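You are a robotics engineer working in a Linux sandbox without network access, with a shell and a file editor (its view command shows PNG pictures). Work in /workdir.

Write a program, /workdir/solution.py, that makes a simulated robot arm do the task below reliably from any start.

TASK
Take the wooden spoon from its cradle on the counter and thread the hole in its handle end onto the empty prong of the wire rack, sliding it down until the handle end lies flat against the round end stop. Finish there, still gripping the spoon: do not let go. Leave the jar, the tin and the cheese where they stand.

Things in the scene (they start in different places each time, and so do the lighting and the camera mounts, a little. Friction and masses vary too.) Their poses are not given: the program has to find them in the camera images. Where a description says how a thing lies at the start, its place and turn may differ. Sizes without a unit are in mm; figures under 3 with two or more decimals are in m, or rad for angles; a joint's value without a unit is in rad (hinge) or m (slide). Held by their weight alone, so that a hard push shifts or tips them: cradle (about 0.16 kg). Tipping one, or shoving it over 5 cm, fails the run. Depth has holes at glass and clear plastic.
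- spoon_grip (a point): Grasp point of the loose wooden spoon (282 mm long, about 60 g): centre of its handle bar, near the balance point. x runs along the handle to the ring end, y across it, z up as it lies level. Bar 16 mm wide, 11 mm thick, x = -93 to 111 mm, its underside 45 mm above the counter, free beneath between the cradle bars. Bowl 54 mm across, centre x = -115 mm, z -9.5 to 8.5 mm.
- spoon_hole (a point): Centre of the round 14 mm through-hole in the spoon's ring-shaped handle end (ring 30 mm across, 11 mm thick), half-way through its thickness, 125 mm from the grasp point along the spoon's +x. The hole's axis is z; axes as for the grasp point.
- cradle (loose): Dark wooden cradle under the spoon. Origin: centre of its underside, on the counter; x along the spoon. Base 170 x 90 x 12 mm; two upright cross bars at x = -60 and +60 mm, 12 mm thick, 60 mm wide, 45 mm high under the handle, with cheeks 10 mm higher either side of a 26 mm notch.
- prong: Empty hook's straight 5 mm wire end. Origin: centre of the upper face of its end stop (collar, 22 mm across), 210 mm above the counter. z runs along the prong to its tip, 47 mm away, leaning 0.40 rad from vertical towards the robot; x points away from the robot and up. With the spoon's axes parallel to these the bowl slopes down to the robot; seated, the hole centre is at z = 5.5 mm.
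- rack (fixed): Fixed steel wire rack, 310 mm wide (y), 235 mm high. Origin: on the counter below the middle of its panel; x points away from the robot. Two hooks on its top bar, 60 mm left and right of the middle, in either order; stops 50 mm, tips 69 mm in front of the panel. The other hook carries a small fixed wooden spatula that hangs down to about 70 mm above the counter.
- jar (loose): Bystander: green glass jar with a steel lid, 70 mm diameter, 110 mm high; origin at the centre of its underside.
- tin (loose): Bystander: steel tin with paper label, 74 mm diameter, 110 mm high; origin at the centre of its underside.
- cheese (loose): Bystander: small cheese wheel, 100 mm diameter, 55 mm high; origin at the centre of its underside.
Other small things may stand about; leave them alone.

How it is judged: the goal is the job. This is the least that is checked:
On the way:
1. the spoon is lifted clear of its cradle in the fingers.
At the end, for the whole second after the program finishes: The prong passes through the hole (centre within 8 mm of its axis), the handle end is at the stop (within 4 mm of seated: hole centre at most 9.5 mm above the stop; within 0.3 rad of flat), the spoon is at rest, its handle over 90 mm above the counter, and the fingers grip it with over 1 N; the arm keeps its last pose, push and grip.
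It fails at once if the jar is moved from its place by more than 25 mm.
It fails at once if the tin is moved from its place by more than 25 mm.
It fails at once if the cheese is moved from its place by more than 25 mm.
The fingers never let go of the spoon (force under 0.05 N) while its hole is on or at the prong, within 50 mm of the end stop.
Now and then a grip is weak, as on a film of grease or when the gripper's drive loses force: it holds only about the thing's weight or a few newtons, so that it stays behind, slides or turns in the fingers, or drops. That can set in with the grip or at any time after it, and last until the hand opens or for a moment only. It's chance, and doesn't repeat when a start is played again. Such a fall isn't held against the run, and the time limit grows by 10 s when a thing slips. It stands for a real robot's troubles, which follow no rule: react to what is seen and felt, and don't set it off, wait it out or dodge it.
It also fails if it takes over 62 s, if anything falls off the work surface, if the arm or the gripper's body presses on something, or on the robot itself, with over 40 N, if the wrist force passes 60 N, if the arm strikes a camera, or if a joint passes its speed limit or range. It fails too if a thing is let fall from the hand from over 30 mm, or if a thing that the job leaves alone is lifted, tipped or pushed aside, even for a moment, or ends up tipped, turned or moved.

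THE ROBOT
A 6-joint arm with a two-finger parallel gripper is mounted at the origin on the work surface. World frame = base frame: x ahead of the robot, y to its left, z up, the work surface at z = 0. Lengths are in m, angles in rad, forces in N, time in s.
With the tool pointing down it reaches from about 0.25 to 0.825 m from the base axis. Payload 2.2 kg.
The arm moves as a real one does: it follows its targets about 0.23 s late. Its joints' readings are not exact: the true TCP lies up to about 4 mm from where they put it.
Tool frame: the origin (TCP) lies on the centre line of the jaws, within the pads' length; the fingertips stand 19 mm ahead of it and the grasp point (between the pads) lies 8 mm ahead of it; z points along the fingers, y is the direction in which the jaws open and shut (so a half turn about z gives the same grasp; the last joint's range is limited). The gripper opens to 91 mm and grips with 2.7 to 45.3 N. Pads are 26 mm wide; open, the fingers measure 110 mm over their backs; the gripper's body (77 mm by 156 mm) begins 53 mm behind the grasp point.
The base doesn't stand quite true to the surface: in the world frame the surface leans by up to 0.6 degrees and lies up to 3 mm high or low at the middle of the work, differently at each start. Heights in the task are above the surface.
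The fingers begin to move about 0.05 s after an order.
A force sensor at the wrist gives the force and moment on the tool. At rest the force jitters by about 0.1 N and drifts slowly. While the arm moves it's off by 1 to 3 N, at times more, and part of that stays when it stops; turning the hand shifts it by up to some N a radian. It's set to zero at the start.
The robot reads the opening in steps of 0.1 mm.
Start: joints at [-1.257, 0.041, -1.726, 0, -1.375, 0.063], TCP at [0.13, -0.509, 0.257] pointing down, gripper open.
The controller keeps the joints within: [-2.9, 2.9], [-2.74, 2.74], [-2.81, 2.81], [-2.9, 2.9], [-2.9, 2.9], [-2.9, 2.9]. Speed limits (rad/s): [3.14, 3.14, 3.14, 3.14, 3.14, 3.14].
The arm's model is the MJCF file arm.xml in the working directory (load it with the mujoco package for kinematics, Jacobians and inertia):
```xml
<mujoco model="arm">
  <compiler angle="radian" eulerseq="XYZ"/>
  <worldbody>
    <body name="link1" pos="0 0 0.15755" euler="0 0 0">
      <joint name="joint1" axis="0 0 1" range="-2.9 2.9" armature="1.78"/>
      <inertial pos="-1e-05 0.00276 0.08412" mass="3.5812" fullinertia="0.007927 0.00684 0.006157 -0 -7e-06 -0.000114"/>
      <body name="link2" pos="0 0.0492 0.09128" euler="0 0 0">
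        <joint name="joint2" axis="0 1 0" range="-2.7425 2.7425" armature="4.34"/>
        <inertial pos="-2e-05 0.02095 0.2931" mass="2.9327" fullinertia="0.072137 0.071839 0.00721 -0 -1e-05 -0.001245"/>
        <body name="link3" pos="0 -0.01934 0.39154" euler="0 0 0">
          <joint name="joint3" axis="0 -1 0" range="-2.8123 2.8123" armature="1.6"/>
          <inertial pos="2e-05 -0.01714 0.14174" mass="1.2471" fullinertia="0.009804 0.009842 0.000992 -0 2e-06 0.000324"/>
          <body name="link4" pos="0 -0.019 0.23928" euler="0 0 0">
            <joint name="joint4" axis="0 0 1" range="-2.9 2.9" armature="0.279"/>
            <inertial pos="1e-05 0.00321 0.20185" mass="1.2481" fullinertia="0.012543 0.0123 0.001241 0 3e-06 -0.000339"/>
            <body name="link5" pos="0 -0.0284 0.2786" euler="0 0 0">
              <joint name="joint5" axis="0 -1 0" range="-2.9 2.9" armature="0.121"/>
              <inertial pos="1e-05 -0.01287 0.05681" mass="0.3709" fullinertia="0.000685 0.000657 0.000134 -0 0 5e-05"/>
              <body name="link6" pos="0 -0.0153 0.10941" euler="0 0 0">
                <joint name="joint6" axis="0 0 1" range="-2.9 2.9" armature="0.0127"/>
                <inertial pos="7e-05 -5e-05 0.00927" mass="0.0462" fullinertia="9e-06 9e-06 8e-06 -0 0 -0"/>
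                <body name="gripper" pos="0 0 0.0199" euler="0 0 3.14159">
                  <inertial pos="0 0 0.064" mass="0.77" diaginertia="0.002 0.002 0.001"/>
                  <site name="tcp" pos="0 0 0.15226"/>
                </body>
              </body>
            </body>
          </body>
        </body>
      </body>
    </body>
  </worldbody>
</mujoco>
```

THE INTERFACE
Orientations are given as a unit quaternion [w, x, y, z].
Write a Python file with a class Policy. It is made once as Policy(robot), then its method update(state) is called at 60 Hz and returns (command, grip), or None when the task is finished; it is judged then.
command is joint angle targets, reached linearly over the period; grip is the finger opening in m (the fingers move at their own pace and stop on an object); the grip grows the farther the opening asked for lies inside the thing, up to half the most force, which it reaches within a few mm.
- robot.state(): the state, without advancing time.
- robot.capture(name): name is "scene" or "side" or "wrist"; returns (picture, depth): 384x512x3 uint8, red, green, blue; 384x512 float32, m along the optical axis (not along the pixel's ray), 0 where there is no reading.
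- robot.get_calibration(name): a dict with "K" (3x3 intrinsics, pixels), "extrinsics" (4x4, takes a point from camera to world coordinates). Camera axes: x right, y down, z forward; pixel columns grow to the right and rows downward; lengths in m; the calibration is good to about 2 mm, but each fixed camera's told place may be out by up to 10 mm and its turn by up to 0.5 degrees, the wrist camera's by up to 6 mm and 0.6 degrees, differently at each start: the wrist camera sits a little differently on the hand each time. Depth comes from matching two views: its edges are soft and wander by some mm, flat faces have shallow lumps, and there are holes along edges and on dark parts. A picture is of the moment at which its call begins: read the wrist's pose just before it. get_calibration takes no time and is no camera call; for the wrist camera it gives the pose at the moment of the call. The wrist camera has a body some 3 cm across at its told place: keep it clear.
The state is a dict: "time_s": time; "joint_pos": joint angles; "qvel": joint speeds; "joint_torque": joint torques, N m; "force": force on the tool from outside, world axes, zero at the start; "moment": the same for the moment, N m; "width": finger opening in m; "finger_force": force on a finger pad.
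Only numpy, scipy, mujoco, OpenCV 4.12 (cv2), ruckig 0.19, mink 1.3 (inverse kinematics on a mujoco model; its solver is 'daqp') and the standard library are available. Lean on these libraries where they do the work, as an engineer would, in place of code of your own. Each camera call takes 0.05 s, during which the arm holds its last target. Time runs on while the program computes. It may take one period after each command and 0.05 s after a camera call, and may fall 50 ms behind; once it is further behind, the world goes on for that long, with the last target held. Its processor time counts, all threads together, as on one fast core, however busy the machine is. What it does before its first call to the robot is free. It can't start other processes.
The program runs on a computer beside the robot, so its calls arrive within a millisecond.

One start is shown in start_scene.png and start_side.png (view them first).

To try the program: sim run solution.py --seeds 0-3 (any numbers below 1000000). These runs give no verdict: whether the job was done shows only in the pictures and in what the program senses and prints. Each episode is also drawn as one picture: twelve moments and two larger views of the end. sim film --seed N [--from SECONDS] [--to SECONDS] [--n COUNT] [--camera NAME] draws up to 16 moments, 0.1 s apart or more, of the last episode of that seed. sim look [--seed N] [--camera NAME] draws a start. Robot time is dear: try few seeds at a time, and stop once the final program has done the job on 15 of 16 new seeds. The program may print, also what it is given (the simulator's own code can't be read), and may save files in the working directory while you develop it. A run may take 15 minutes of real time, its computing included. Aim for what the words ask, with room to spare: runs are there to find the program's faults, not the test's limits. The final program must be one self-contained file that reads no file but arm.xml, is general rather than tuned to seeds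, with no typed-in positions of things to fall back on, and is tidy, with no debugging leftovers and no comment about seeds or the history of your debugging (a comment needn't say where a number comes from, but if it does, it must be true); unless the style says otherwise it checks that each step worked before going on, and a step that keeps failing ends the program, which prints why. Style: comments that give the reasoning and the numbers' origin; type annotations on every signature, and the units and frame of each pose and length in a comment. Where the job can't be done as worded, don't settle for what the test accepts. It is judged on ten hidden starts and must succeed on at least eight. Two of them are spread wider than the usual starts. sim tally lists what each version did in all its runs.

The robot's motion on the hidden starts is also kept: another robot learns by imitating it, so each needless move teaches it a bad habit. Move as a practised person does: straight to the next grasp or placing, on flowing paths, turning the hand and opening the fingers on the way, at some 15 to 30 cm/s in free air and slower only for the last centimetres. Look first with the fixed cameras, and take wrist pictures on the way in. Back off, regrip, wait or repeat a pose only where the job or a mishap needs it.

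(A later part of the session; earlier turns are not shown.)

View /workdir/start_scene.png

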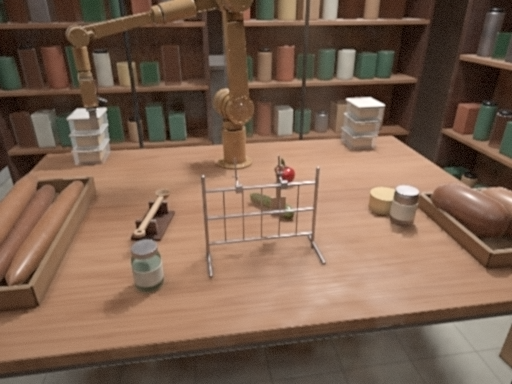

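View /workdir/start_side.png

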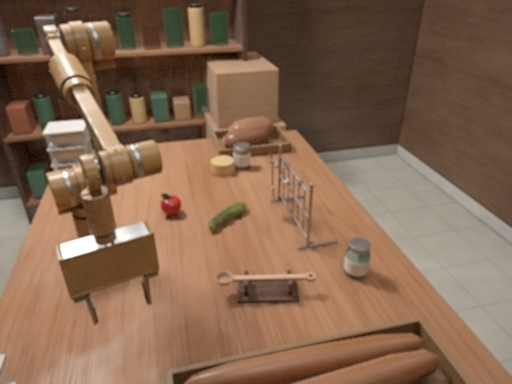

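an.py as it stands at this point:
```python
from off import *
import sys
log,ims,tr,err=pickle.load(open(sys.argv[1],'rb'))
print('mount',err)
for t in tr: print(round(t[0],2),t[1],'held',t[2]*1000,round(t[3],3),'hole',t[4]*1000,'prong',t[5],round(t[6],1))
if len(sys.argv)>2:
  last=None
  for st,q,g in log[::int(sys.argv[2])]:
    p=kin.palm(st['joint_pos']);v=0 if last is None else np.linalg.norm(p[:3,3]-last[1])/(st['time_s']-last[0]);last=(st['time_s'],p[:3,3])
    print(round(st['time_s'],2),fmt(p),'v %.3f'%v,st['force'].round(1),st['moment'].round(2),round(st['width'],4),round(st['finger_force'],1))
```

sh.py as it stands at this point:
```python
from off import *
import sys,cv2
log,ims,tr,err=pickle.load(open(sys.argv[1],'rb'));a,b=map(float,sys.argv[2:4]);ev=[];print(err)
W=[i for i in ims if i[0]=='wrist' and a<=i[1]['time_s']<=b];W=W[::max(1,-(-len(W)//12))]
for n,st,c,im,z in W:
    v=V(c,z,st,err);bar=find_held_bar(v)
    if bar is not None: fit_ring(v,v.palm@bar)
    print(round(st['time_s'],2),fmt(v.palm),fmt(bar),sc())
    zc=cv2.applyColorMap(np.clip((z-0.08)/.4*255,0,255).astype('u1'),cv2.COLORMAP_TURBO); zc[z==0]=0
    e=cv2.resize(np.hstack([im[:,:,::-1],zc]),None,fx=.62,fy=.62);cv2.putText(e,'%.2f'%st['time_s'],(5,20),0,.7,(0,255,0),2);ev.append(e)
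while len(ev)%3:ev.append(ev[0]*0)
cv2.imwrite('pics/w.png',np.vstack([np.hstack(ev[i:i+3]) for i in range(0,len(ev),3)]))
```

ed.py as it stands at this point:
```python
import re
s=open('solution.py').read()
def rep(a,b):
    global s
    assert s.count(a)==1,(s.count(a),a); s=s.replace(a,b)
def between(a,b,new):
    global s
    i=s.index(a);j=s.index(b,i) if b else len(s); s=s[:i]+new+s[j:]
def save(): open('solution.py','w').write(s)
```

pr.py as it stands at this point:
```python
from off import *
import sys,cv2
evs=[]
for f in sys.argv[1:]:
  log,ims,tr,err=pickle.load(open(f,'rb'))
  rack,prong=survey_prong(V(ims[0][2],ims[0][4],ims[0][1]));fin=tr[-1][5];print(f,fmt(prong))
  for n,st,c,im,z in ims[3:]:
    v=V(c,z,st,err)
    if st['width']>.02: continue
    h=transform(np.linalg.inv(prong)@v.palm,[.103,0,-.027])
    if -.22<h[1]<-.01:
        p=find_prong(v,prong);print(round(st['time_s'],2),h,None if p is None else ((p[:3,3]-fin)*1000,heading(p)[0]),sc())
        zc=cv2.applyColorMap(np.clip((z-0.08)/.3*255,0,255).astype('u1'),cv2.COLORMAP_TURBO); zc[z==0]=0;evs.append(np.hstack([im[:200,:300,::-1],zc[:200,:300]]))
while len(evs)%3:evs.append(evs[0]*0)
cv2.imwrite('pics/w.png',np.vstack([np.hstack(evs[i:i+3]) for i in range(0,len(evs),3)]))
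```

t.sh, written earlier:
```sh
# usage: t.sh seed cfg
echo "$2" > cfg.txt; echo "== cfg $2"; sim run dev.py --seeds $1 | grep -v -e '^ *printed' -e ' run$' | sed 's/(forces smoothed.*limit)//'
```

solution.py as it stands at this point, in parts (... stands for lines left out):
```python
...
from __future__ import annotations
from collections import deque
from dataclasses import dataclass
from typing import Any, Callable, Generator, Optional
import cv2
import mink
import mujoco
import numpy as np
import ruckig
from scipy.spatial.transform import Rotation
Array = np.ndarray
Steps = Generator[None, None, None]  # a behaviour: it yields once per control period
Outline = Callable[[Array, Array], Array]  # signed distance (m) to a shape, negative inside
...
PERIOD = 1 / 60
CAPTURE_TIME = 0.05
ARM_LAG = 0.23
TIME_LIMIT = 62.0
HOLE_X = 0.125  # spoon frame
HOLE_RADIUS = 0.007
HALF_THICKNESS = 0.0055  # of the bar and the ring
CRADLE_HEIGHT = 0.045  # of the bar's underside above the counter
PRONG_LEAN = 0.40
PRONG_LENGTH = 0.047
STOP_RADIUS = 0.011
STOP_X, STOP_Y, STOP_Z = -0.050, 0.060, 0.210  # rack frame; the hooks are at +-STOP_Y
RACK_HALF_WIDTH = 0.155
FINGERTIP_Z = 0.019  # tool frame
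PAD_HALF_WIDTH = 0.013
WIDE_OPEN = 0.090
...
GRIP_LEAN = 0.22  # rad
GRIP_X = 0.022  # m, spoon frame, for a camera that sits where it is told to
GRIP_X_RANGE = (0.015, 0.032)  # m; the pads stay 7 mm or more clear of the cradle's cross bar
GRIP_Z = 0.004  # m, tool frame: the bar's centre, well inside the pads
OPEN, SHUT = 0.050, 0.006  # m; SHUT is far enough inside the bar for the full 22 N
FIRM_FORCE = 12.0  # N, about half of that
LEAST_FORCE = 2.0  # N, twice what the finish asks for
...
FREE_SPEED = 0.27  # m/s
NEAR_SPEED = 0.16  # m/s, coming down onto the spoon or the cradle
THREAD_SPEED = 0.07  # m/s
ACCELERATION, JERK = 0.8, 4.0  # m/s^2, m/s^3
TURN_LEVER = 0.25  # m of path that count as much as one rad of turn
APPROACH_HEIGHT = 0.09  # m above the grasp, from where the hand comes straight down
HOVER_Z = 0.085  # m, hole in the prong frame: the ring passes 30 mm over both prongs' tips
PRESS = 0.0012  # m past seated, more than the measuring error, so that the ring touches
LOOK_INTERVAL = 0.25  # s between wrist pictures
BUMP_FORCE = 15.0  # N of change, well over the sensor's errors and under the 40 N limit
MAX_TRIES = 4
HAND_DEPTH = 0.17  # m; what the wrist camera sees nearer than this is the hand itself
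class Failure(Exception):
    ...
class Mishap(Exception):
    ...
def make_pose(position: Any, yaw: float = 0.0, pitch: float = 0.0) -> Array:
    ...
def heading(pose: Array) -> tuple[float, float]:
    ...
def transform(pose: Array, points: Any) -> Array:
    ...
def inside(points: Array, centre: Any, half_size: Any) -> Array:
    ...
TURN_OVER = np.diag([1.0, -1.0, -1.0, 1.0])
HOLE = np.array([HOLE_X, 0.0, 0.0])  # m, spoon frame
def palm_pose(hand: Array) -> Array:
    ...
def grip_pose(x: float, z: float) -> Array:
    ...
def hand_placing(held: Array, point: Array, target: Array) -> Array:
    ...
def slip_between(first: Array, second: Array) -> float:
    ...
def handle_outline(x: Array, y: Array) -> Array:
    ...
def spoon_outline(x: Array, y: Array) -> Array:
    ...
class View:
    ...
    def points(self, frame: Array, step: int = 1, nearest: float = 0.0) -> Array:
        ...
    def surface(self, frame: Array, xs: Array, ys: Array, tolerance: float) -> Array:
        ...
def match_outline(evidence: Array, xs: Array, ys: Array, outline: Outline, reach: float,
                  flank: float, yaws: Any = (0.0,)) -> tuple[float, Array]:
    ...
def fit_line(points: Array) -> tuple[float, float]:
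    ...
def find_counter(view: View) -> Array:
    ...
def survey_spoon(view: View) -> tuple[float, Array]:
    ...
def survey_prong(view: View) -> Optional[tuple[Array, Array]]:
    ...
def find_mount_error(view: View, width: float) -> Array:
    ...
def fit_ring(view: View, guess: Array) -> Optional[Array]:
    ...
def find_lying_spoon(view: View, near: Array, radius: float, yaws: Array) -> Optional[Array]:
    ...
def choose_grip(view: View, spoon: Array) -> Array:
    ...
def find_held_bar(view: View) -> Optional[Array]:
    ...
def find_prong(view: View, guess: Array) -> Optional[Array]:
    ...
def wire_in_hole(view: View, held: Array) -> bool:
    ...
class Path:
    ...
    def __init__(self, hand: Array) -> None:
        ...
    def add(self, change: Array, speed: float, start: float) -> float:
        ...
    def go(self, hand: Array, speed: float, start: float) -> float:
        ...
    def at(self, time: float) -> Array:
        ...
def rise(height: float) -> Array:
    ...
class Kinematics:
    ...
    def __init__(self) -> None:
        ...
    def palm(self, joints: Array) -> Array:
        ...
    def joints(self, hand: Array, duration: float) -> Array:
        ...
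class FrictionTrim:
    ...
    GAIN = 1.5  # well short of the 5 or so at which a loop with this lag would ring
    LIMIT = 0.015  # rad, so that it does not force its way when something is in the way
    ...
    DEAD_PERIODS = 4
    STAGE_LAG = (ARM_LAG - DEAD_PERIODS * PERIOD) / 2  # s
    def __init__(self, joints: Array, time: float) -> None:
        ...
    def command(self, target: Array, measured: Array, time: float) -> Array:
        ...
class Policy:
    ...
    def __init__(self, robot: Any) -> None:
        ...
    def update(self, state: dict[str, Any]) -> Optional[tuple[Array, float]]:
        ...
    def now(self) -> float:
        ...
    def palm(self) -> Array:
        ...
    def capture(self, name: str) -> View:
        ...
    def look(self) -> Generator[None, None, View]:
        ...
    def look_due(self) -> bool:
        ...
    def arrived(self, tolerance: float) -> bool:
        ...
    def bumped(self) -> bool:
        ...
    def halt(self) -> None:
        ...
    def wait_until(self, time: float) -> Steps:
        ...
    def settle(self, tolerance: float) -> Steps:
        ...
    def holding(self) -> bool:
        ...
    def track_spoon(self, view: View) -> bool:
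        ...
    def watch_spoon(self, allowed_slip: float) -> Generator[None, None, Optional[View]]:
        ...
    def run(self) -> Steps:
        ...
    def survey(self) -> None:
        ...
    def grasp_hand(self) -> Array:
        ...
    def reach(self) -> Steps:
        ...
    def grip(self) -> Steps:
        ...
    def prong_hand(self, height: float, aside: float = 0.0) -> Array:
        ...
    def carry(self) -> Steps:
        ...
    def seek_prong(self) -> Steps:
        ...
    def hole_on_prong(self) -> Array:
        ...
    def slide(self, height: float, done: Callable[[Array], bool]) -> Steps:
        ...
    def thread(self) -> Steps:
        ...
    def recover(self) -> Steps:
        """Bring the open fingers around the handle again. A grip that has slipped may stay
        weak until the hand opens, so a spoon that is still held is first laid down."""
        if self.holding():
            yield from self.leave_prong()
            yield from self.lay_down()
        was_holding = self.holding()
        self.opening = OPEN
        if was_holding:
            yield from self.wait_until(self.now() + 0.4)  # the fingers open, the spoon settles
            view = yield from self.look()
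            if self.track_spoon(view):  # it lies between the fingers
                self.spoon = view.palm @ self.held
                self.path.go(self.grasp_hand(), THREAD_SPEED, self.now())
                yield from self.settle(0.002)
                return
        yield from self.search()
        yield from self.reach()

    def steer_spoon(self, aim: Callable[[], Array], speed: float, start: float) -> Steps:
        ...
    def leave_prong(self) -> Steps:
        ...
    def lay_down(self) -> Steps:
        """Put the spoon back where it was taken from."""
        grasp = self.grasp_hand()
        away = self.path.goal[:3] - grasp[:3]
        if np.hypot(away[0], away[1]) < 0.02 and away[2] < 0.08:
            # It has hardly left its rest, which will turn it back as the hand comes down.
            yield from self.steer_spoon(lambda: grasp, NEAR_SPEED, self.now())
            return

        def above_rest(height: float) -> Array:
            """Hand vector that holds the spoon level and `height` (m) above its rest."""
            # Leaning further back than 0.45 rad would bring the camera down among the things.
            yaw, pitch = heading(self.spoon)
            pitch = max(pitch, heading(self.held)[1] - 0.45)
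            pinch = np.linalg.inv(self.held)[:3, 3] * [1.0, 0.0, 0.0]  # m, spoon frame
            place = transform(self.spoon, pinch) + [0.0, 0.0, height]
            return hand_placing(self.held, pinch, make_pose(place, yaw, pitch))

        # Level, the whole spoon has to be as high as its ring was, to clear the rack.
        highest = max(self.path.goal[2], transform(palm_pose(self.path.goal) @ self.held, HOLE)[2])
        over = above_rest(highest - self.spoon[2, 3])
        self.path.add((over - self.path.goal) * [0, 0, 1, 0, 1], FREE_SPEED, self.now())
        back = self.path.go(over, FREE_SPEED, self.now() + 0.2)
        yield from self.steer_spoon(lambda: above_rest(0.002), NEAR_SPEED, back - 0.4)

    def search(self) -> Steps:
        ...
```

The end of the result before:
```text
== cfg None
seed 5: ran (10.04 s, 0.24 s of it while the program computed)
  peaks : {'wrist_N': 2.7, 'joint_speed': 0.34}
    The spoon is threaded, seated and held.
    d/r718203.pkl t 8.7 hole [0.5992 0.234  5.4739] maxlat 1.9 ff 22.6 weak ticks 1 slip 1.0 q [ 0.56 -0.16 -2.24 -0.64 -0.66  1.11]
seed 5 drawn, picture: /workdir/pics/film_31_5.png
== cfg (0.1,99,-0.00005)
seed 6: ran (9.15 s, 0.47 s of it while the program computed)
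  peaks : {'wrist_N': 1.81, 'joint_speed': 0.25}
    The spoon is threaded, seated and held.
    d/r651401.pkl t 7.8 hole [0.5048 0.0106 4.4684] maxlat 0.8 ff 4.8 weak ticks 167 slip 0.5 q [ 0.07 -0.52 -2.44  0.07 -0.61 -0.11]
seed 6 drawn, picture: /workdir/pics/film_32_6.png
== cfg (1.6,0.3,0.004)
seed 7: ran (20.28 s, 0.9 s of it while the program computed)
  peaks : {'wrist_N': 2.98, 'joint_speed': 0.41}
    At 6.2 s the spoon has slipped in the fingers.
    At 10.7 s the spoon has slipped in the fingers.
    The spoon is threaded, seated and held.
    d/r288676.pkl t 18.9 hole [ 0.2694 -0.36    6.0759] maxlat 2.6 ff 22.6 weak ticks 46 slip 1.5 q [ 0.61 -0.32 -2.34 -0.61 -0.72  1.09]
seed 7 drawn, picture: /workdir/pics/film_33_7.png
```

```bash
cd /workdir; python an.py d/r288676.pkl 12 | awk '$1>5.5 && $1<14.5 || /mount/'; python sh.py d/r288676.pkl 5.8 12.5; sim film --seed 7 --from 5.8 --to 13 --n 16 --camera side
```

View /workdir/pics/w.png

```text
mount [0.0006 0.0005 0.0025]
5.64 True held [101.2311   0.5    -26.7519] -0.221 hole [   2.9076 -254.4273   70.6722] prong [0.5763 0.1664 0.21  ] 22.6
5.91 True held [101.2386   0.5    -26.748 ] -0.221 hole [   0.4155 -188.1594   82.1687] prong [0.5763 0.1664 0.21  ] 0.0
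6.17 False held [101.2386   0.5    -26.748 ] -0.221 hole [  -3.3711 -116.8591   79.5938] prong [0.5763 0.1664 0.21  ] 0.0
6.44 False held [101.2386   0.5    -26.748 ] -0.221 hole [  0.4637 -86.3673  85.2684] prong [0.5763 0.1664 0.21  ] 0.0
10.2 True held [101.2147   0.     -38.7109] -0.222 hole [-115.2323 -120.1971 -171.8388] prong [0.5763 0.1664 0.21  ] 22.6
10.47 True held [101.2443   0.5    -38.6932] -0.221 hole [-115.1911 -119.615  -171.8037] prong [0.5763 0.1664 0.21  ] 4.0
10.73 True held [ 98.4438   0.5    -52.5486] -0.216 hole [-112.6373 -120.2775 -162.9384] prong [0.5763 0.1664 0.21  ] 0.0
5.71 [ 0.4282 -0.058   0.248  -0.1103  0.5785] v 0.217 [-3.  -0.1 -1.9] [0.06 0.42 0.05] 0.0159 22.6
5.96 [ 0.4317  0.0059  0.252  -0.1092  0.6146] v 0.256 [-4.1  0.8 -0.7] [0.09 0.37 0.07] 0.0185 0.0
6.21 [ 0.4348  0.0715  0.2461 -0.0998  0.6097] v 0.264 [-3.3  1.9 -0.9] [0.08 0.44 0.06] 0.0199 0.0
6.46 [ 0.4382  0.0923  0.2524 -0.0998  0.6161] v 0.088 [-2.9  0.9 -0.9] [0.04 0.43 0.05] 0.0067 0.0
6.66 [ 0.4386  0.0936  0.2536 -0.0993  0.6074] v 0.009 [-2.6  1.  -0.1] [0.05 0.41 0.04] 0.0201 0.0
6.86 [ 0.4371  0.0925  0.2563 -0.0952  0.6037] v 0.016 [-2.4  0.5 -1.3] [0.05 0.48 0.04] 0.0422 0.0
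7.06 [ 0.4366  0.0939  0.2847 -0.0991  0.597 ] v 0.142 [-4.4  1.2  0.4] [0.05 0.39 0.04] 0.0645 0.0
7.26 [ 0.4241  0.0942  0.2994 -0.0998  0.5029] v 0.096 [-2.4  1.  -0. ] [0.05 0.34 0.05] 0.0864 0.0
7.46 [ 0.4068  0.0956  0.3052 -0.1013  0.3625] v 0.091 [-2.7  0.5 -0.5] [0.06 0.27 0.05] 0.0899 0.0
7.66 [ 0.3935  0.0977  0.3063 -0.0988  0.2619] v 0.068 [-2.2  2.  -0.5] [0.05 0.23 0.04] 0.09 0.0
8.11 [ 0.3901  0.0972  0.3041 -0.0971  0.2221] v 0.009 [-2.8  1.3  0.8] [0.04 0.2  0.04] 0.0779 0.0
8.31 [ 0.3944  0.0908  0.2711 -0.0907  0.2172] v 0.169 [-2.7  1.2 -1. ] [0.06 0.19 0.04] 0.056 0.0
8.56 [ 0.4051  0.0786  0.2153 -0.0788  0.2134] v 0.232 [-1.9  2.6 -0.7] [0.05 0.16 0.04] 0.05 0.0
8.81 [ 0.4126  0.0652  0.1523 -0.0657  0.201 ] v 0.259 [-2.9  0.6  0.5] [0.04 0.19 0.04] 0.05 0.0
9.12 [ 0.4201  0.0591  0.0966 -0.061   0.2023] v 0.183 [-1.3  0.8 -1.4] [0.03 0.15 0.04] 0.05 0.0
9.42 [ 0.4203  0.0579  0.0466 -0.0613  0.198 ] v 0.167 [-3.   1.2 -0.8] [0.03 0.18 0.04] 0.05 0.0
9.62 [ 0.42    0.0568  0.0297 -0.0595  0.1962] v 0.084 [-2.8  1.9 -0. ] [0.04 0.17 0.05] 0.05 0.0
9.82 [ 0.4198  0.0567  0.0262 -0.0594  0.1964] v 0.018 [-2.6  0.7 -0.1] [0.04 0.16 0.03] 0.0476 0.0
10.02 [ 0.4197  0.0564  0.0251 -0.0584  0.1956] v 0.006 [-2.5  1.3  0. ] [0.05 0.17 0.05] 0.0271 0.0
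10.27 [ 0.4198  0.0565  0.0251 -0.0584  0.1957] v 0.000 [-2.4  1.2 -0.1] [0.04 0.17 0.03] 0.0158 22.6
10.52 [ 0.4199  0.0564  0.0259 -0.0568  0.1963] v 0.003 [-1.9  1.2 -0.3] [0.06 0.11 0.04] 0.0159 3.9
10.77 [ 0.4197  0.0562  0.0554 -0.059   0.1967] v 0.118 [-3.9  0.6  0.1] [0.05 0.17 0.03] 0.0068 0.0
10.97 [ 0.4219  0.0568  0.0703 -0.0594  0.2037] v 0.075 [-2.   1.6 -1. ] [0.05 0.17 0.04] 0.0222 0.0
11.17 [ 0.4163  0.0554  0.0735 -0.0583  0.1857] v 0.033 [-3.7  1.3 -1.6] [0.03 0.22 0.04] 0.0443 0.0
11.37 [ 0.4219  0.0568  0.1122 -0.0589  0.201 ] v 0.196 [-3.   2.5 -1.4] [0.03 0.15 0.03] 0.0665 0.0
11.57 [ 0.4201  0.0563  0.157  -0.0588  0.1927] v 0.224 [-3.6  0.4 -1.8] [0.04 0.19 0.04] 0.0876 0.0
11.77 [ 0.4215  0.0566  0.2123 -0.059   0.1976] v 0.277 [-3.1 -0.8 -2. ] [0.05 0.18 0.04] 0.0899 0.0
11.97 [ 0.4191  0.0561  0.2614 -0.0607  0.1968] v 0.246 [-0.8  1.8  0.3] [0.03 0.14 0.03] 0.09 0.0
12.17 [ 0.4039  0.0583  0.2941 -0.059   0.2047] v 0.181 [-2.6  1.5 -0.7] [0.03 0.19 0.04] 0.09 0.0
12.37 [ 0.3841  0.0594  0.3075 -0.0598  0.22  ] v 0.120 [-2.8  1.7  0.2] [0.04 0.18 0.04] 0.09 0.0
12.78 [ 0.3705  0.06    0.3047 -0.0578  0.2175] v 0.033 [-2.4  1.6  0.5] [0.06 0.17 0.03] 0.0847 0.0
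12.98 [ 0.3746  0.0599  0.2899 -0.0581  0.2243] v 0.077 [-2.8  1.9  1.3] [0.05 0.18 0.04] 0.0634 0.0
13.23 [ 0.3866  0.0574  0.2367 -0.0561  0.2107] v 0.218 [-3.7  1.9 -0.2] [0.05 0.19 0.05] 0.0502 0.0
13.48 [ 0.4016  0.0564  0.1746 -0.0515  0.2052] v 0.256 [-1.9  0.3 -1.4] [0.04 0.19 0.04] 0.05 0.0
13.78 [ 0.4129  0.0559  0.1116 -0.0508  0.1971] v 0.213 [-2.8  0.5  0.1] [0.03 0.2  0.04] 0.05 0.0
14.08 [ 0.4156  0.0547  0.0594 -0.0498  0.1951] v 0.174 [-3.3  1.   0.3] [0.02 0.2  0.03] 0.05 0.0
14.28 [ 0.4173  0.0556  0.0357 -0.0502  0.1971] v 0.119 [-2.8  1.5 -0.4] [0.04 0.17 0.03] 0.05 0.0
14.48 [ 0.4174  0.0552  0.0273 -0.0506  0.197 ] v 0.042 [-2.9  0.9 -0.5] [0.03 0.18 0.04] 0.05 0.0
[0.0006 0.0005 0.0025]
5.86 [ 0.4288 -0.0209  0.2491 -0.1105  0.6016] [-0.0227  0.      0.0011  0.     -0.2211] [0.55]
6.12 [ 0.4336  0.0496  0.2474 -0.1022  0.6143] None []
6.39 [ 0.4384  0.093   0.2513 -0.0971  0.6178] None []
7.66 [ 0.3935  0.0977  0.3063 -0.0988  0.2619] None []
8.31 [ 0.3944  0.0908  0.2711 -0.0907  0.2172] None []
8.57 [ 0.4059  0.0777  0.2113 -0.0778  0.2132] None []
8.84 [ 0.4137  0.0638  0.1452 -0.0646  0.2006] None []
9.12 [ 0.4201  0.0591  0.0966 -0.061   0.2023] None []
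10.15 [ 0.4198  0.0565  0.0251 -0.0584  0.1957] [-0.0227  0.     -0.0108  0.     -0.2219] [0.64]
10.42 [ 0.4198  0.0565  0.0252 -0.0585  0.1958] [-0.0227  0.     -0.0109  0.     -0.2209] [0.64]
10.68 [ 0.4174  0.0556  0.0399 -0.0575  0.1903] [-0.0227  0.     -0.0259  0.     -0.2163] [0.75]
12.43 [ 0.3778  0.0587  0.305  -0.0588  0.2165] None []
picture: /workdir/pics/part_0_7.png
```

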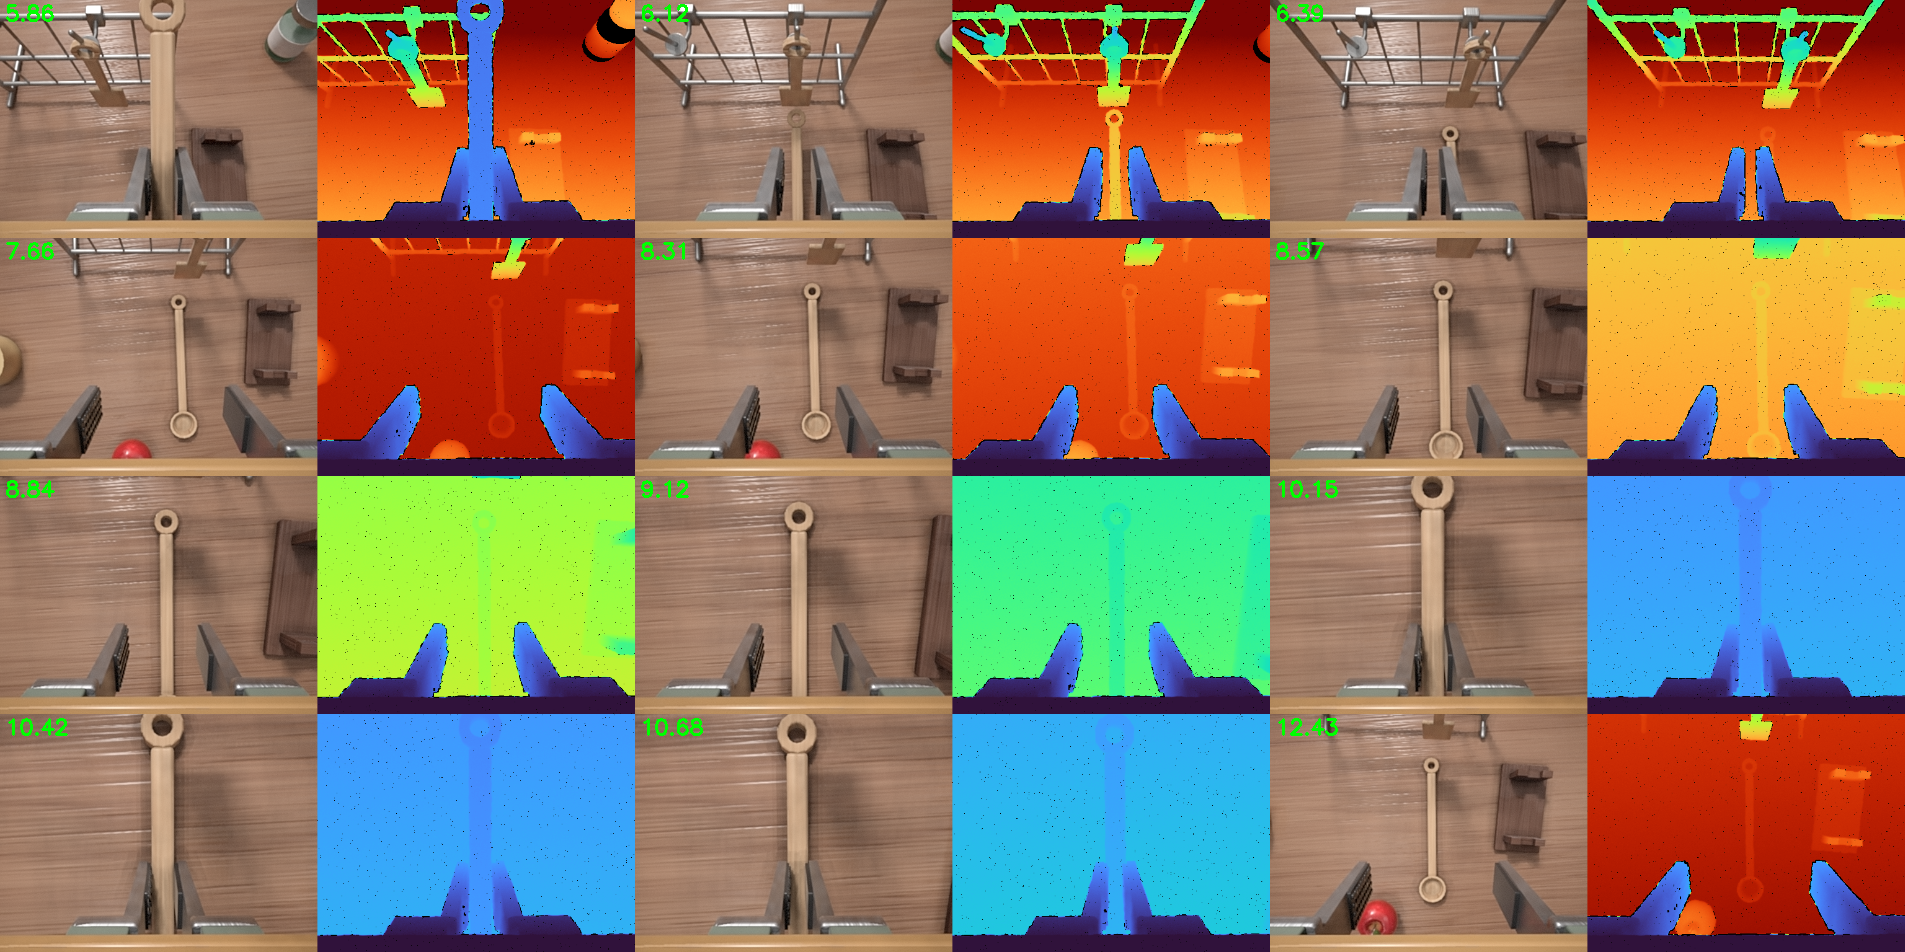

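```bash
cd /workdir; python - <<'E'
from ed import *
rep('''        yield from self.search()
        yield from self.reach()
''','''        if self.near_rest():  # most likely it has just stayed behind
            try:
                yield from self.reach()
                return
            except Mishap:
                self.halt()
        yield from self.search()
        yield from self.reach()

    def near_rest(self) -> bool:
        """Whether the hand is still low over the place where the spoon lay."""
        away = self.path.goal[:3] - self.grasp_hand()[:3]
        return np.hypot(away[0], away[1]) < 0.02 and away[2] < 0.08
''')
rep('''        grasp = self.grasp_hand()
        away = self.path.goal[:3] - grasp[:3]
        if np.hypot(away[0], away[1]) < 0.02 and away[2] < 0.08:
            # It has hardly left its rest, which will turn it back as the hand comes down.
            yield from self.steer_spoon(lambda: grasp, NEAR_SPEED, self.now())
''','''        if self.near_rest():  # which will turn the spoon back as the hand comes down
            yield from self.steer_spoon(self.grasp_hand, NEAR_SPEED, self.now())
''')
save()
E
rm d/r*; sh t.sh 10-25 None | grep -v drawn
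```

```text
== cfg None
seed 10: ran (10.11 s, 0.23 s of it while the program computed)
  peaks : {'wrist_N': 2.51, 'joint_speed': 0.45}
    The spoon is threaded, seated and held.
    d/r724653.pkl t 8.8 hole [0.3427 0.1006 5.5256] maxlat 2.4 ff 22.6 weak ticks 1 slip 1.1 q [ 0.44 -0.24 -2.3  -0.53 -0.59  0.88]
seed 11: ran (9.17 s, 0.29 s of it while the program computed)
  peaks : {'wrist_N': 2.45, 'joint_speed': 0.24}
    The spoon is threaded, seated and held.
    d/r363114.pkl t 7.8 hole [1.3218 0.2324 6.1225] maxlat 2.6 ff 22.6 weak ticks 1 slip 1.1 q [ 0.21 -0.25 -2.3  -0.27 -0.5   0.43]
seed 12: ran (11.68 s, 0.42 s of it while the program computed)
  peaks : {'wrist_N': 1.59, 'joint_speed': 0.31}
    Giving up: the wrist camera does not find the empty prong.
    d/r651265.pkl t 10.3 hole [ -0.0254 -59.7903 105.0035] maxlat 0 ff 22.6 weak ticks 1 slip 0.1 q [ 0.58 -0.56 -2.32 -0.42 -0.88  0.76]
seed 13: ran (9.42 s, 0.28 s of it while the program computed)
  peaks : {'wrist_N': 2.57, 'joint_speed': 0.21}
    The spoon is threaded, seated and held.
    d/r316807.pkl t 8.1 hole [-0.2474 -0.0099  4.9505] maxlat 1.2 ff 22.6 weak ticks 1 slip 1.1 q [-0.02 -0.12 -2.14  0.15 -0.51 -0.24]
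seed 14: ran (10.0 s, 0.5 s of it while the program computed)
  peaks : {'wrist_N': 2.88, 'joint_speed': 0.71}
    The spoon is threaded, seated and held.
    d/r278605.pkl t 8.7 hole [0.7229 0.1097 5.4162] maxlat 2.0 ff 22.6 weak ticks 1 slip 0.9 q [ 0.39 -0.31 -2.36 -0.56 -0.63  0.95]
seed 15: ran (9.62 s, 0.33 s of it while the program computed)
  peaks : {'wrist_N': 2.58, 'joint_speed': 0.24}
    The spoon is threaded, seated and held.
    d/r368415.pkl t 8.3 hole [-0.4068 -0.0612  4.4803] maxlat 1.5 ff 22.7 weak ticks 1 slip 0.5 q [ 0.43 -0.17 -2.23 -0.36 -0.51  0.57]
seed 16: ran (9.43 s, 0.35 s of it while the program computed)
  peaks : {'wrist_N': 1.84, 'joint_speed': 0.27}
    The spoon is threaded, seated and held.
    d/r461240.pkl t 8.1 hole [0.0563 0.073  4.7097] maxlat 1.3 ff 22.6 weak ticks 1 slip 0.6 q [ 0.1  -0.37 -2.35 -0.03 -0.54  0.04]
seed 17: ran (9.42 s, 0.15 s of it while the program computed)
  peaks : {'wrist_N': 3.16, 'joint_speed': 0.3}
    The spoon is threaded, seated and held.
    d/r413332.pkl t 8.1 hole [0.4426 0.1085 5.4896] maxlat 1.5 ff 22.6 weak ticks 1 slip 1.0 q [ 0.23 -0.4  -2.39 -0.23 -0.55  0.36]
seed 18: ran (9.69 s, 0.42 s of it while the program computed)
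  peaks : {'wrist_N': 1.79, 'joint_speed': 0.27}
    The spoon is threaded, seated and held.
    d/r610002.pkl t 8.3 hole [ 0.6068 -0.1886  4.7146] maxlat 1.1 ff 22.6 weak ticks 1 slip 0.5 q [ 0.13 -0.64 -2.52 -0.05 -0.65  0.08]
seed 19: ran (9.93 s, 0.32 s of it while the program computed)
  peaks : {'wrist_N': 2.68, 'joint_speed': 0.3}
    The spoon is threaded, seated and held.
    d/r629271.pkl t 8.6 hole [-0.1433  0.0285  5.1185] maxlat 1.5 ff 22.6 weak ticks 1 slip 1.0 q [ 0.32 -0.18 -2.24 -0.41 -0.54  0.66]
seed 20: ran (9.23 s, 0.33 s of it while the program computed)
  peaks : {'wrist_N': 2.68, 'joint_speed': 0.41}
    The spoon is threaded, seated and held.
    d/r301912.pkl t 7.9 hole [0.257  0.0555 4.9907] maxlat 0.6 ff 22.6 weak ticks 1 slip 0.5 q [ 0.22 -0.48 -2.46 -0.33 -0.6   0.54]
seed 21: ran (11.91 s, 0.64 s of it while the program computed)
  peaks : {'wrist_N': 3.06, 'joint_speed': 0.28}
    At 4.8 s the spoon has slipped in the fingers.
    The spoon is threaded, seated and held.
    d/r693240.pkl t 10.6 hole [ 0.4537 -0.0486  5.3853] maxlat 1.1 ff 22.6 weak ticks 33 slip 0.7 q [-0.03 -0.47 -2.41  0.1  -0.59 -0.16]
seed 22: ran (10.05 s, 0.32 s of it while the program computed)
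  peaks : {'wrist_N': 2.84, 'joint_speed': 0.46}
    The spoon is threaded, seated and held.
    d/r673885.pkl t 8.7 hole [0.0182 0.0184 5.7844] maxlat 1.9 ff 22.6 weak ticks 1 slip 1.4 q [ 0.73 -0.15 -2.24 -0.72 -0.78  1.37]
seed 23: ran (9.32 s, 0.38 s of it while the program computed)
  peaks : {'wrist_N': 2.28, 'joint_speed': 0.22}
    The spoon is threaded, seated and held.
    d/r556168.pkl t 7.9 hole [ 0.282  -0.3347  5.1248] maxlat 1.5 ff 22.6 weak ticks 1 slip 0.7 q [ 0.1  -0.22 -2.25 -0.21 -0.5   0.33]
seed 24: ran (9.42 s, 0.33 s of it while the program computed)
  peaks : {'wrist_N': 1.54, 'joint_speed': 0.39}
    The spoon is threaded, seated and held.
    d/r486543.pkl t 8.1 hole [ 0.6844 -0.5126  4.729 ] maxlat 2.1 ff 22.6 weak ticks 1 slip 0.6 q [ 0.1  -0.16 -2.2  -0.17 -0.5   0.27]
seed 25: ran (12.79 s, 0.42 s of it while the program computed)
  peaks : {'wrist_N': 3.3, 'joint_speed': 0.43}
    At 4.5 s the spoon has slipped in the fingers.
    The spoon is threaded, seated and held.
    d/r491544.pkl t 11.4 hole [0.209 0.535 4.729] maxlat 0.8 ff 22.7 weak ticks 6 slip 5.2 q [ 0.46 -0.57 -2.48 -0.24 -0.71  0.44]
```

```bash
cd /workdir; python an.py d/r693240.pkl 6| awk '$1>3.8 && $1<7.5'; echo; python an.py d/r491544.pkl 6| awk '$1>3.7 && $1<7.5 || /True/'; python pr.py d/r651265.pkl
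```

View /workdir/pics/w.png

```text
4.22 True held [100.3005  -0.5    -25.5085] -0.22 hole [-128.0148 -249.4088 -112.8223] prong [ 0.5713 -0.0265  0.21  ] 22.6
4.48 True held [ 99.7956   0.     -25.3943] -0.22 hole [-127.8645 -248.739  -112.4911] prong [ 0.5713 -0.0265  0.21  ] 2.1
4.75 True held [ 97.3863   0.     -41.1175] -0.219 hole [-123.9971 -249.7569 -104.7689] prong [ 0.5713 -0.0265  0.21  ] 0.0
6.96 True held [ 99.7349   0.     -26.2266] -0.223 hole [-128.5347 -249.3545 -112.6279] prong [ 0.5713 -0.0265  0.21  ] 22.6
7.22 True held [ 99.7118   0.     -26.2622] -0.223 hole [-128.563  -249.3411 -112.6629] prong [ 0.5713 -0.0265  0.21  ] 22.6
7.49 True held [ 99.7355  -0.     -26.1959] -0.222 hole [-120.6875 -248.9055  -90.8228] prong [ 0.5713 -0.0265  0.21  ] 22.6
3.83 [ 0.438  -0.2214  0.0616 -0.6235  0.2139] v 0.008 [-0.3  0.3  0.2] [0.07 0.08 0.01] 0.0476 0.0
3.93 [ 0.437  -0.221   0.0606 -0.6234  0.2121] v 0.015 [-0.9  0.6  0.1] [ 0.08  0.11 -0.  ] 0.0379 0.0
4.03 [ 0.4364 -0.2208  0.0601 -0.6234  0.2111] v 0.008 [-0.3  0.4  0.1] [ 0.09  0.11 -0.  ] 0.0271 0.0
4.13 [ 0.4364 -0.2208  0.0602 -0.6235  0.2111] v 0.000 [-0.1 -0.2  0.6] [-0.01  0.17 -0.07] 0.016 3.9
4.28 [ 0.4364 -0.2208  0.0602 -0.6235  0.2111] v 0.000 [-0.1  0.6  0.6] [0.1  0.09 0.  ] 0.0159 22.6
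4.38 [ 0.4364 -0.2208  0.0602 -0.6235  0.2111] v 0.000 [-0.1  0.3  0.5] [ 0.07  0.09 -0.01] 0.0159 4.0
4.53 [ 0.4369 -0.221   0.0618 -0.6237  0.2143] v 0.012 [ 0.4 -0.3  0.1] [ 0.06  0.08 -0.  ] 0.016 2.1
4.63 [ 0.4347 -0.2205  0.0674 -0.623   0.2089] v 0.060 [-0.3  2.  -1.8] [0.1  0.15 0.01] 0.016 2.1
4.78 [ 0.4371 -0.2215  0.0916 -0.6231  0.2142] v 0.162 [ 0.2 -1.   0.7] [ 0.09  0.1  -0.  ] 0.0091 0.0
4.88 [ 0.44   -0.2226  0.1063 -0.6244  0.2258] v 0.150 [0.4 1.2 1.9] [ 0.04  0.04 -0.  ] 0.008 0.0
5.03 [ 0.4381 -0.2216  0.1058 -0.6242  0.2181] v 0.015 [0.1 0.7 0.4] [ 0.07  0.11 -0.  ] 0.0224 0.0
5.13 [ 0.4361 -0.2209  0.1053 -0.6233  0.2106] v 0.022 [0.3 1.1 0.2] [ 0.09  0.11 -0.01] 0.0335 0.0
5.23 [ 0.4335 -0.2198  0.107  -0.623   0.2021] v 0.033 [-1.1  0.  -2.1] [ 0.1   0.15 -0.01] 0.0445 0.0
5.44 [ 0.4401 -0.2223  0.1362 -0.6241  0.2233] v 0.144 [0.4 1.8 2.3] [0.06 0.07 0.  ] 0.0499 0.0
5.64 [ 0.4369 -0.2208  0.1426 -0.6204  0.2116] v 0.036 [ 0.   0.6 -0. ] [0.07 0.11 0.  ] 0.05 0.0
5.74 [ 0.4371 -0.221   0.1415 -0.6202  0.2116] v 0.012 [-0.   0.7  0.5] [ 0.09  0.15 -0.01] 0.05 0.0
5.94 [ 0.4376 -0.2226  0.1139 -0.6211  0.2147] v 0.138 [-1.2  0.8 -0.2] [ 0.09  0.11 -0.01] 0.05 0.0
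6.04 [ 0.4367 -0.2221  0.0992 -0.623   0.2129] v 0.147 [-2.1 -1.1 -0.6] [ 0.09  0.1  -0.01] 0.05 0.0
6.14 [ 0.4365 -0.2227  0.0851 -0.6222  0.2127] v 0.142 [-1.2  1.1  0.4] [0.1  0.11 0.  ] 0.05 0.0
6.24 [ 0.4366 -0.2231  0.0738 -0.6212  0.2141] v 0.113 [-1.4 -0.   0.2] [0.09 0.1  0.02] 0.05 0.0
6.34 [ 0.4357 -0.2227  0.0664 -0.6211  0.2134] v 0.075 [-0.7  0.4 -0.2] [ 0.09  0.12 -0.01] 0.05 0.0
6.44 [ 0.4357 -0.2222  0.0634 -0.6207  0.2136] v 0.031 [-0.6  0.3 -0.2] [0.09 0.1  0.01] 0.05 0.0
6.54 [ 0.4364 -0.2219  0.0625 -0.6202  0.2147] v 0.011 [0.1 0.1 0. ] [0.08 0.1  0.01] 0.0496 0.0
6.64 [ 0.4365 -0.2221  0.0619 -0.6192  0.2148] v 0.007 [-0.4  0.2 -0.4] [0.08 0.1  0.01] 0.0415 0.0
6.74 [ 0.4365 -0.2221  0.0615 -0.6191  0.2146] v 0.004 [-0.6  0.3  0.1] [0.09 0.11 0.  ] 0.0307 0.0
6.84 [ 0.4358 -0.2218  0.0609 -0.619   0.2135] v 0.010 [-0.4  0.4 -0.1] [ 0.09  0.11 -0.  ] 0.0197 0.0
6.99 [ 0.4356 -0.2218  0.0607 -0.6191  0.2132] v 0.002 [-0.4 -0.   0.9] [ 0.    0.09 -0.  ] 0.0159 22.6
7.09 [ 0.4356 -0.2218  0.0607 -0.6191  0.2132] v 0.000 [-0.3 -0.   1. ] [ 0.03  0.09 -0.  ] 0.0159 22.6
7.24 [ 0.4356 -0.2218  0.0607 -0.6191  0.2132] v 0.000 [-0.1  0.   0.4] [-0.    0.07  0.01] 0.0159 22.6
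7.34 [ 0.4336 -0.2212  0.0631 -0.6195  0.2081] v 0.031 [ 0.5 -0.5 -1.2] [ 0.08  0.09 -0.01] 0.0159 22.6
7.44 [ 0.4326 -0.2208  0.0745 -0.6188  0.2056] v 0.115 [-0.  -0.2 -1.8] [0.09 0.15 0.  ] 0.0159 22.6

3.9 True held [102.2146   0.     -27.0816] -0.221 hole [ -65.5234 -544.1892 -142.4131] prong [0.5145 0.1408 0.21  ] 22.6
4.18 True held [102.1694   0.     -27.1375] -0.223 hole [ -65.5818 -544.1835 -142.4602] prong [0.5145 0.1408 0.21  ] 16.3
4.45 True held [103.5062   0.     -20.3361] -0.149 hole [ -55.4853 -540.7274 -112.9817] prong [0.5145 0.1408 0.21  ] 22.7
4.72 True held [103.5042   0.     -20.3679] -0.149 hole [ -40.7276 -547.2587  -89.2647] prong [0.5145 0.1408 0.21  ] 22.6
4.98 True held [104.0214   0.     -20.3892] -0.148 hole [ -53.9467 -544.3639 -112.0701] prong [0.5145 0.1408 0.21  ] 22.7
5.25 True held [104.0027   0.     -20.4469] -0.149 hole [ -61.2872 -544.3093 -131.4667] prong [0.5145 0.1408 0.21  ] 22.7
5.82 True held [101.7212  -0.5    -26.6874] -0.221 hole [ -66.2244 -544.3522 -142.1372] prong [0.5145 0.1408 0.21  ] 0.0
6.5 True held [101.6996   0.5    -26.7294] -0.222 hole [ -66.1935 -543.3507 -142.1903] prong [0.5145 0.1408 0.21  ] 22.6
6.77 True held [102.2434   0.     -26.6741] -0.22 hole [ -66.826  -544.1892 -141.9906] prong [0.5145 0.1408 0.21  ] 22.6
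7.03 True held [101.713    0.     -26.6696] -0.222 hole [ -60.049  -542.6055 -120.7903] prong [0.5145 0.1408 0.21  ] 22.6
7.3 True held [101.7347   0.     -26.6022] -0.221 hole [ -33.3677 -546.0655  -58.5057] prong [0.5145 0.1408 0.21  ] 22.6
7.57 True held [101.7335   0.     -26.6146] -0.221 hole [  -8.6964 -532.3297   21.3205] prong [0.5145 0.1408 0.21  ] 22.6
7.83 True held [101.749    0.     -26.5829] -0.22 hole [   1.111  -478.4035   73.9012] prong [0.5145 0.1408 0.21  ] 22.6
8.1 True held [102.2454   0.     -21.7878] -0.162 hole [   1.5546 -406.5362   91.2139] prong [0.5145 0.1408 0.21  ] 22.6
8.37 True held [102.2862   0.5    -21.6435] -0.16 hole [   1.3136 -334.0167   92.2363] prong [0.5145 0.1408 0.21  ] 22.6
8.63 True held [101.8004   0.5    -21.5249] -0.16 hole [   2.2647 -260.4745   88.7084] prong [0.5145 0.1408 0.21  ] 22.6
8.9 True held [102.2954   0.5    -21.5961] -0.16 hole [   1.8473 -188.3383   86.5967] prong [0.5145 0.1408 0.21  ] 22.6
9.17 True held [102.2839   0.     -21.6376] -0.16 hole [   2.0635 -116.6856   86.1158] prong [0.5145 0.1408 0.21  ] 22.6
9.43 True held [102.2915   0.5    -21.6136] -0.16 hole [  4.2107 -44.252   85.8468] prong [0.5126 0.1381 0.2108] 22.7
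9.7 True held [102.295    0.     -21.6131] -0.16 hole [ 2.9053 -8.7733 88.7466] prong [0.5127 0.1377 0.2101] 22.7
9.97 True held [102.2777  -0.     -21.6497] -0.161 hole [-0.5682 -1.2345 70.2007] prong [0.5127 0.1377 0.2101] 22.7
10.23 True held [101.7938   0.5    -21.5676] -0.16 hole [-0.2949  1.2302 60.3024] prong [0.5127 0.1377 0.2101] 22.7
10.5 True held [102.2842   0.5    -21.6188] -0.16 hole [ 0.1053 -0.0686 45.3627] prong [0.5127 0.1377 0.2101] 22.6
10.77 True held [102.2829   0.5    -21.6507] -0.16 hole [-0.0195  0.3068 27.2739] prong [0.5127 0.1377 0.2101] 22.6
11.03 True held [102.2877   0.5    -21.6288] -0.16 hole [ 0.0274  0.4155 10.3473] prong [0.5127 0.1377 0.2101] 22.6
11.3 True held [102.2831   0.     -21.6266] -0.16 hole [0.2111 0.0248 5.2752] prong [0.5127 0.1377 0.2101] 22.7
11.43 True held [102.2963   0.5    -21.5779] -0.16 hole [0.209 0.535 4.729] prong [0.5127 0.1377 0.2101] 22.7
3.77 [ 0.4858 -0.4085  0.0581  0.0995  0.2134] v 0.001 [0.1 0.1 0. ] [-0.01  0.13 -0.01] 0.0215 0.0
3.92 [ 0.4859 -0.4085  0.0581  0.0998  0.2135] v 0.000 [0.2 0.1 0.3] [-0.02  0.13 -0.01] 0.0159 22.6
4.02 [ 0.4859 -0.4085  0.0581  0.0999  0.2135] v 0.000 [0.2 0.1 0.2] [ 0.    0.14 -0.  ] 0.0159 17.6
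4.12 [ 0.4859 -0.4085  0.0581  0.0999  0.2135] v 0.000 [0.2 0.2 0.3] [0.   0.13 0.01] 0.0159 16.3
4.27 [ 0.4855 -0.408   0.0598  0.0988  0.2129] v 0.012 [ 0.1  0.4 -0.6] [-0.02  0.14 -0.  ] 0.0159 16.3
4.37 [ 0.4834 -0.4052  0.0683  0.0955  0.2098] v 0.092 [-0.1 -1.1 -0.7] [ 0.01  0.14 -0.  ] 0.0159 22.7
4.52 [ 0.4857 -0.408   0.0993  0.1013  0.2174] v 0.208 [0.3 0.8 1. ] [0.05 0.18 0.01] 0.0159 22.7
4.62 [ 0.4894 -0.4119  0.1112  0.103   0.2272] v 0.132 [ 1.2 -1.   0.7] [-0.06  0.05 -0.03] 0.0159 22.6
4.77 [ 0.4874 -0.4102  0.1052  0.1     0.2195] v 0.044 [ 0.8 -0.6 -0.3] [-0.03  0.12  0.  ] 0.0159 22.7
4.87 [ 0.4837 -0.4071  0.0946  0.097   0.2096] v 0.116 [ 0.5 -0.5 -0.4] [0.03 0.17 0.02] 0.0159 22.7
5.02 [ 0.485  -0.4097  0.0811  0.1004  0.2133] v 0.092 [ 0.1 -0.4 -0.5] [-0.02  0.15 -0.01] 0.0159 22.7
5.12 [ 0.4864 -0.4104  0.073   0.1002  0.2159] v 0.082 [-0.5 -1.2 -0.7] [-0.01  0.11 -0.  ] 0.0159 22.6
5.27 [ 0.4851 -0.4085  0.0624  0.0973  0.2129] v 0.073 [0.8 0.4 4. ] [-0.    0.18  0.  ] 0.0159 22.6
5.37 [ 0.4852 -0.4089  0.0605  0.0975  0.2135] v 0.020 [0.5 0.6 3.2] [ 0.14  0.32 -0.02] 0.0159 22.7
5.47 [ 0.4856 -0.4088  0.059   0.0992  0.214 ] v 0.015 [ 0.8 -0.4 -0.4] [-0.01  0.15  0.01] 0.0211 0.0
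5.57 [ 0.4857 -0.4083  0.058   0.0998  0.2131] v 0.011 [ 0.3 -0.1  0.1] [-0.    0.14  0.01] 0.0314 0.0
5.67 [ 0.4857 -0.4083  0.0579  0.0998  0.213 ] v 0.001 [ 0.5 -0.2  0.2] [0.   0.13 0.02] 0.0424 0.0
5.77 [ 0.4857 -0.4083  0.0579  0.0998  0.213 ] v 0.000 [ 0.4 -0.2  0.3] [0.   0.14 0.01] 0.049 0.0
5.92 [ 0.4857 -0.4083  0.0579  0.0998  0.213 ] v 0.000 [ 0.3 -0.2  0.3] [-0.    0.13  0.01] 0.0499 0.0
6.02 [ 0.4857 -0.4083  0.0579  0.0998  0.213 ] v 0.000 [ 0.4 -0.   0.2] [-0.01  0.14  0.01] 0.05 0.0
6.12 [ 0.4857 -0.4083  0.0579  0.0998  0.213 ] v 0.000 [0.2 0.  0.3] [-0.    0.14  0.01] 0.0476 0.0
6.22 [ 0.4857 -0.4083  0.0579  0.0998  0.213 ] v 0.000 [ 0.4 -0.   0.2] [0.   0.14 0.  ] 0.0379 0.0
6.32 [ 0.4857 -0.4083  0.0579  0.0998  0.213 ] v 0.000 [ 0.4 -0.1  0.2] [-0.01  0.14  0.  ] 0.0271 0.0
6.42 [ 0.4857 -0.4083  0.0579  0.0998  0.213 ] v 0.000 [ 0.6 -0.6  0.2] [0.03 0.12 0.01] 0.016 0.7
6.57 [ 0.4855 -0.4085  0.0579  0.1006  0.2122] v 0.002 [ 0.4 -0.1  0.4] [0.04 0.07 0.02] 0.0159 22.6
6.67 [ 0.4853 -0.4088  0.0579  0.1007  0.2118] v 0.004 [ 0.3 -0.1  0.4] [0.06 0.05 0.02] 0.0159 22.6
6.82 [ 0.4838 -0.4081  0.0584  0.0999  0.2089] v 0.011 [-0.1 -0.1 -0.7] [-0.    0.15  0.01] 0.0159 22.6
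6.92 [ 0.4826 -0.407   0.0635  0.0986  0.2069] v 0.054 [-0.4 -0.3 -1.3] [-0.01  0.14  0.  ] 0.0159 22.6
7.07 [ 0.484  -0.4081  0.0879  0.0997  0.2116] v 0.163 [ 0.2 -0.8 -2.3] [0.01 0.16 0.  ] 0.0159 22.6
7.17 [ 0.4862 -0.411   0.1122  0.1029  0.2231] v 0.246 [ 2.2 -0.4 -2.3] [-0.04  0.1   0.01] 0.0159 22.6
7.32 [ 0.4834 -0.4108  0.1474  0.1005  0.2655] v 0.235 [ 1.4  1.  -1. ] [0.03 0.23 0.03] 0.0159 22.6
7.42 [ 0.4821 -0.4102  0.1756  0.0993  0.3177] v 0.283 [-0.7 -1.2 -0.3] [-0.05  0.19 -0.01] 0.0159 22.6
Traceback (most recent call last):
  File "/workdir/pr.py", line 6, in <module>
    rack,prong=survey_prong(V(ims[0][2],ims[0][4],ims[0][1]));fin=tr[-1][5];print(f,fmt(prong))
    ^^^^^^^^^^
TypeError: cannot unpack non-iterable NoneType object
```

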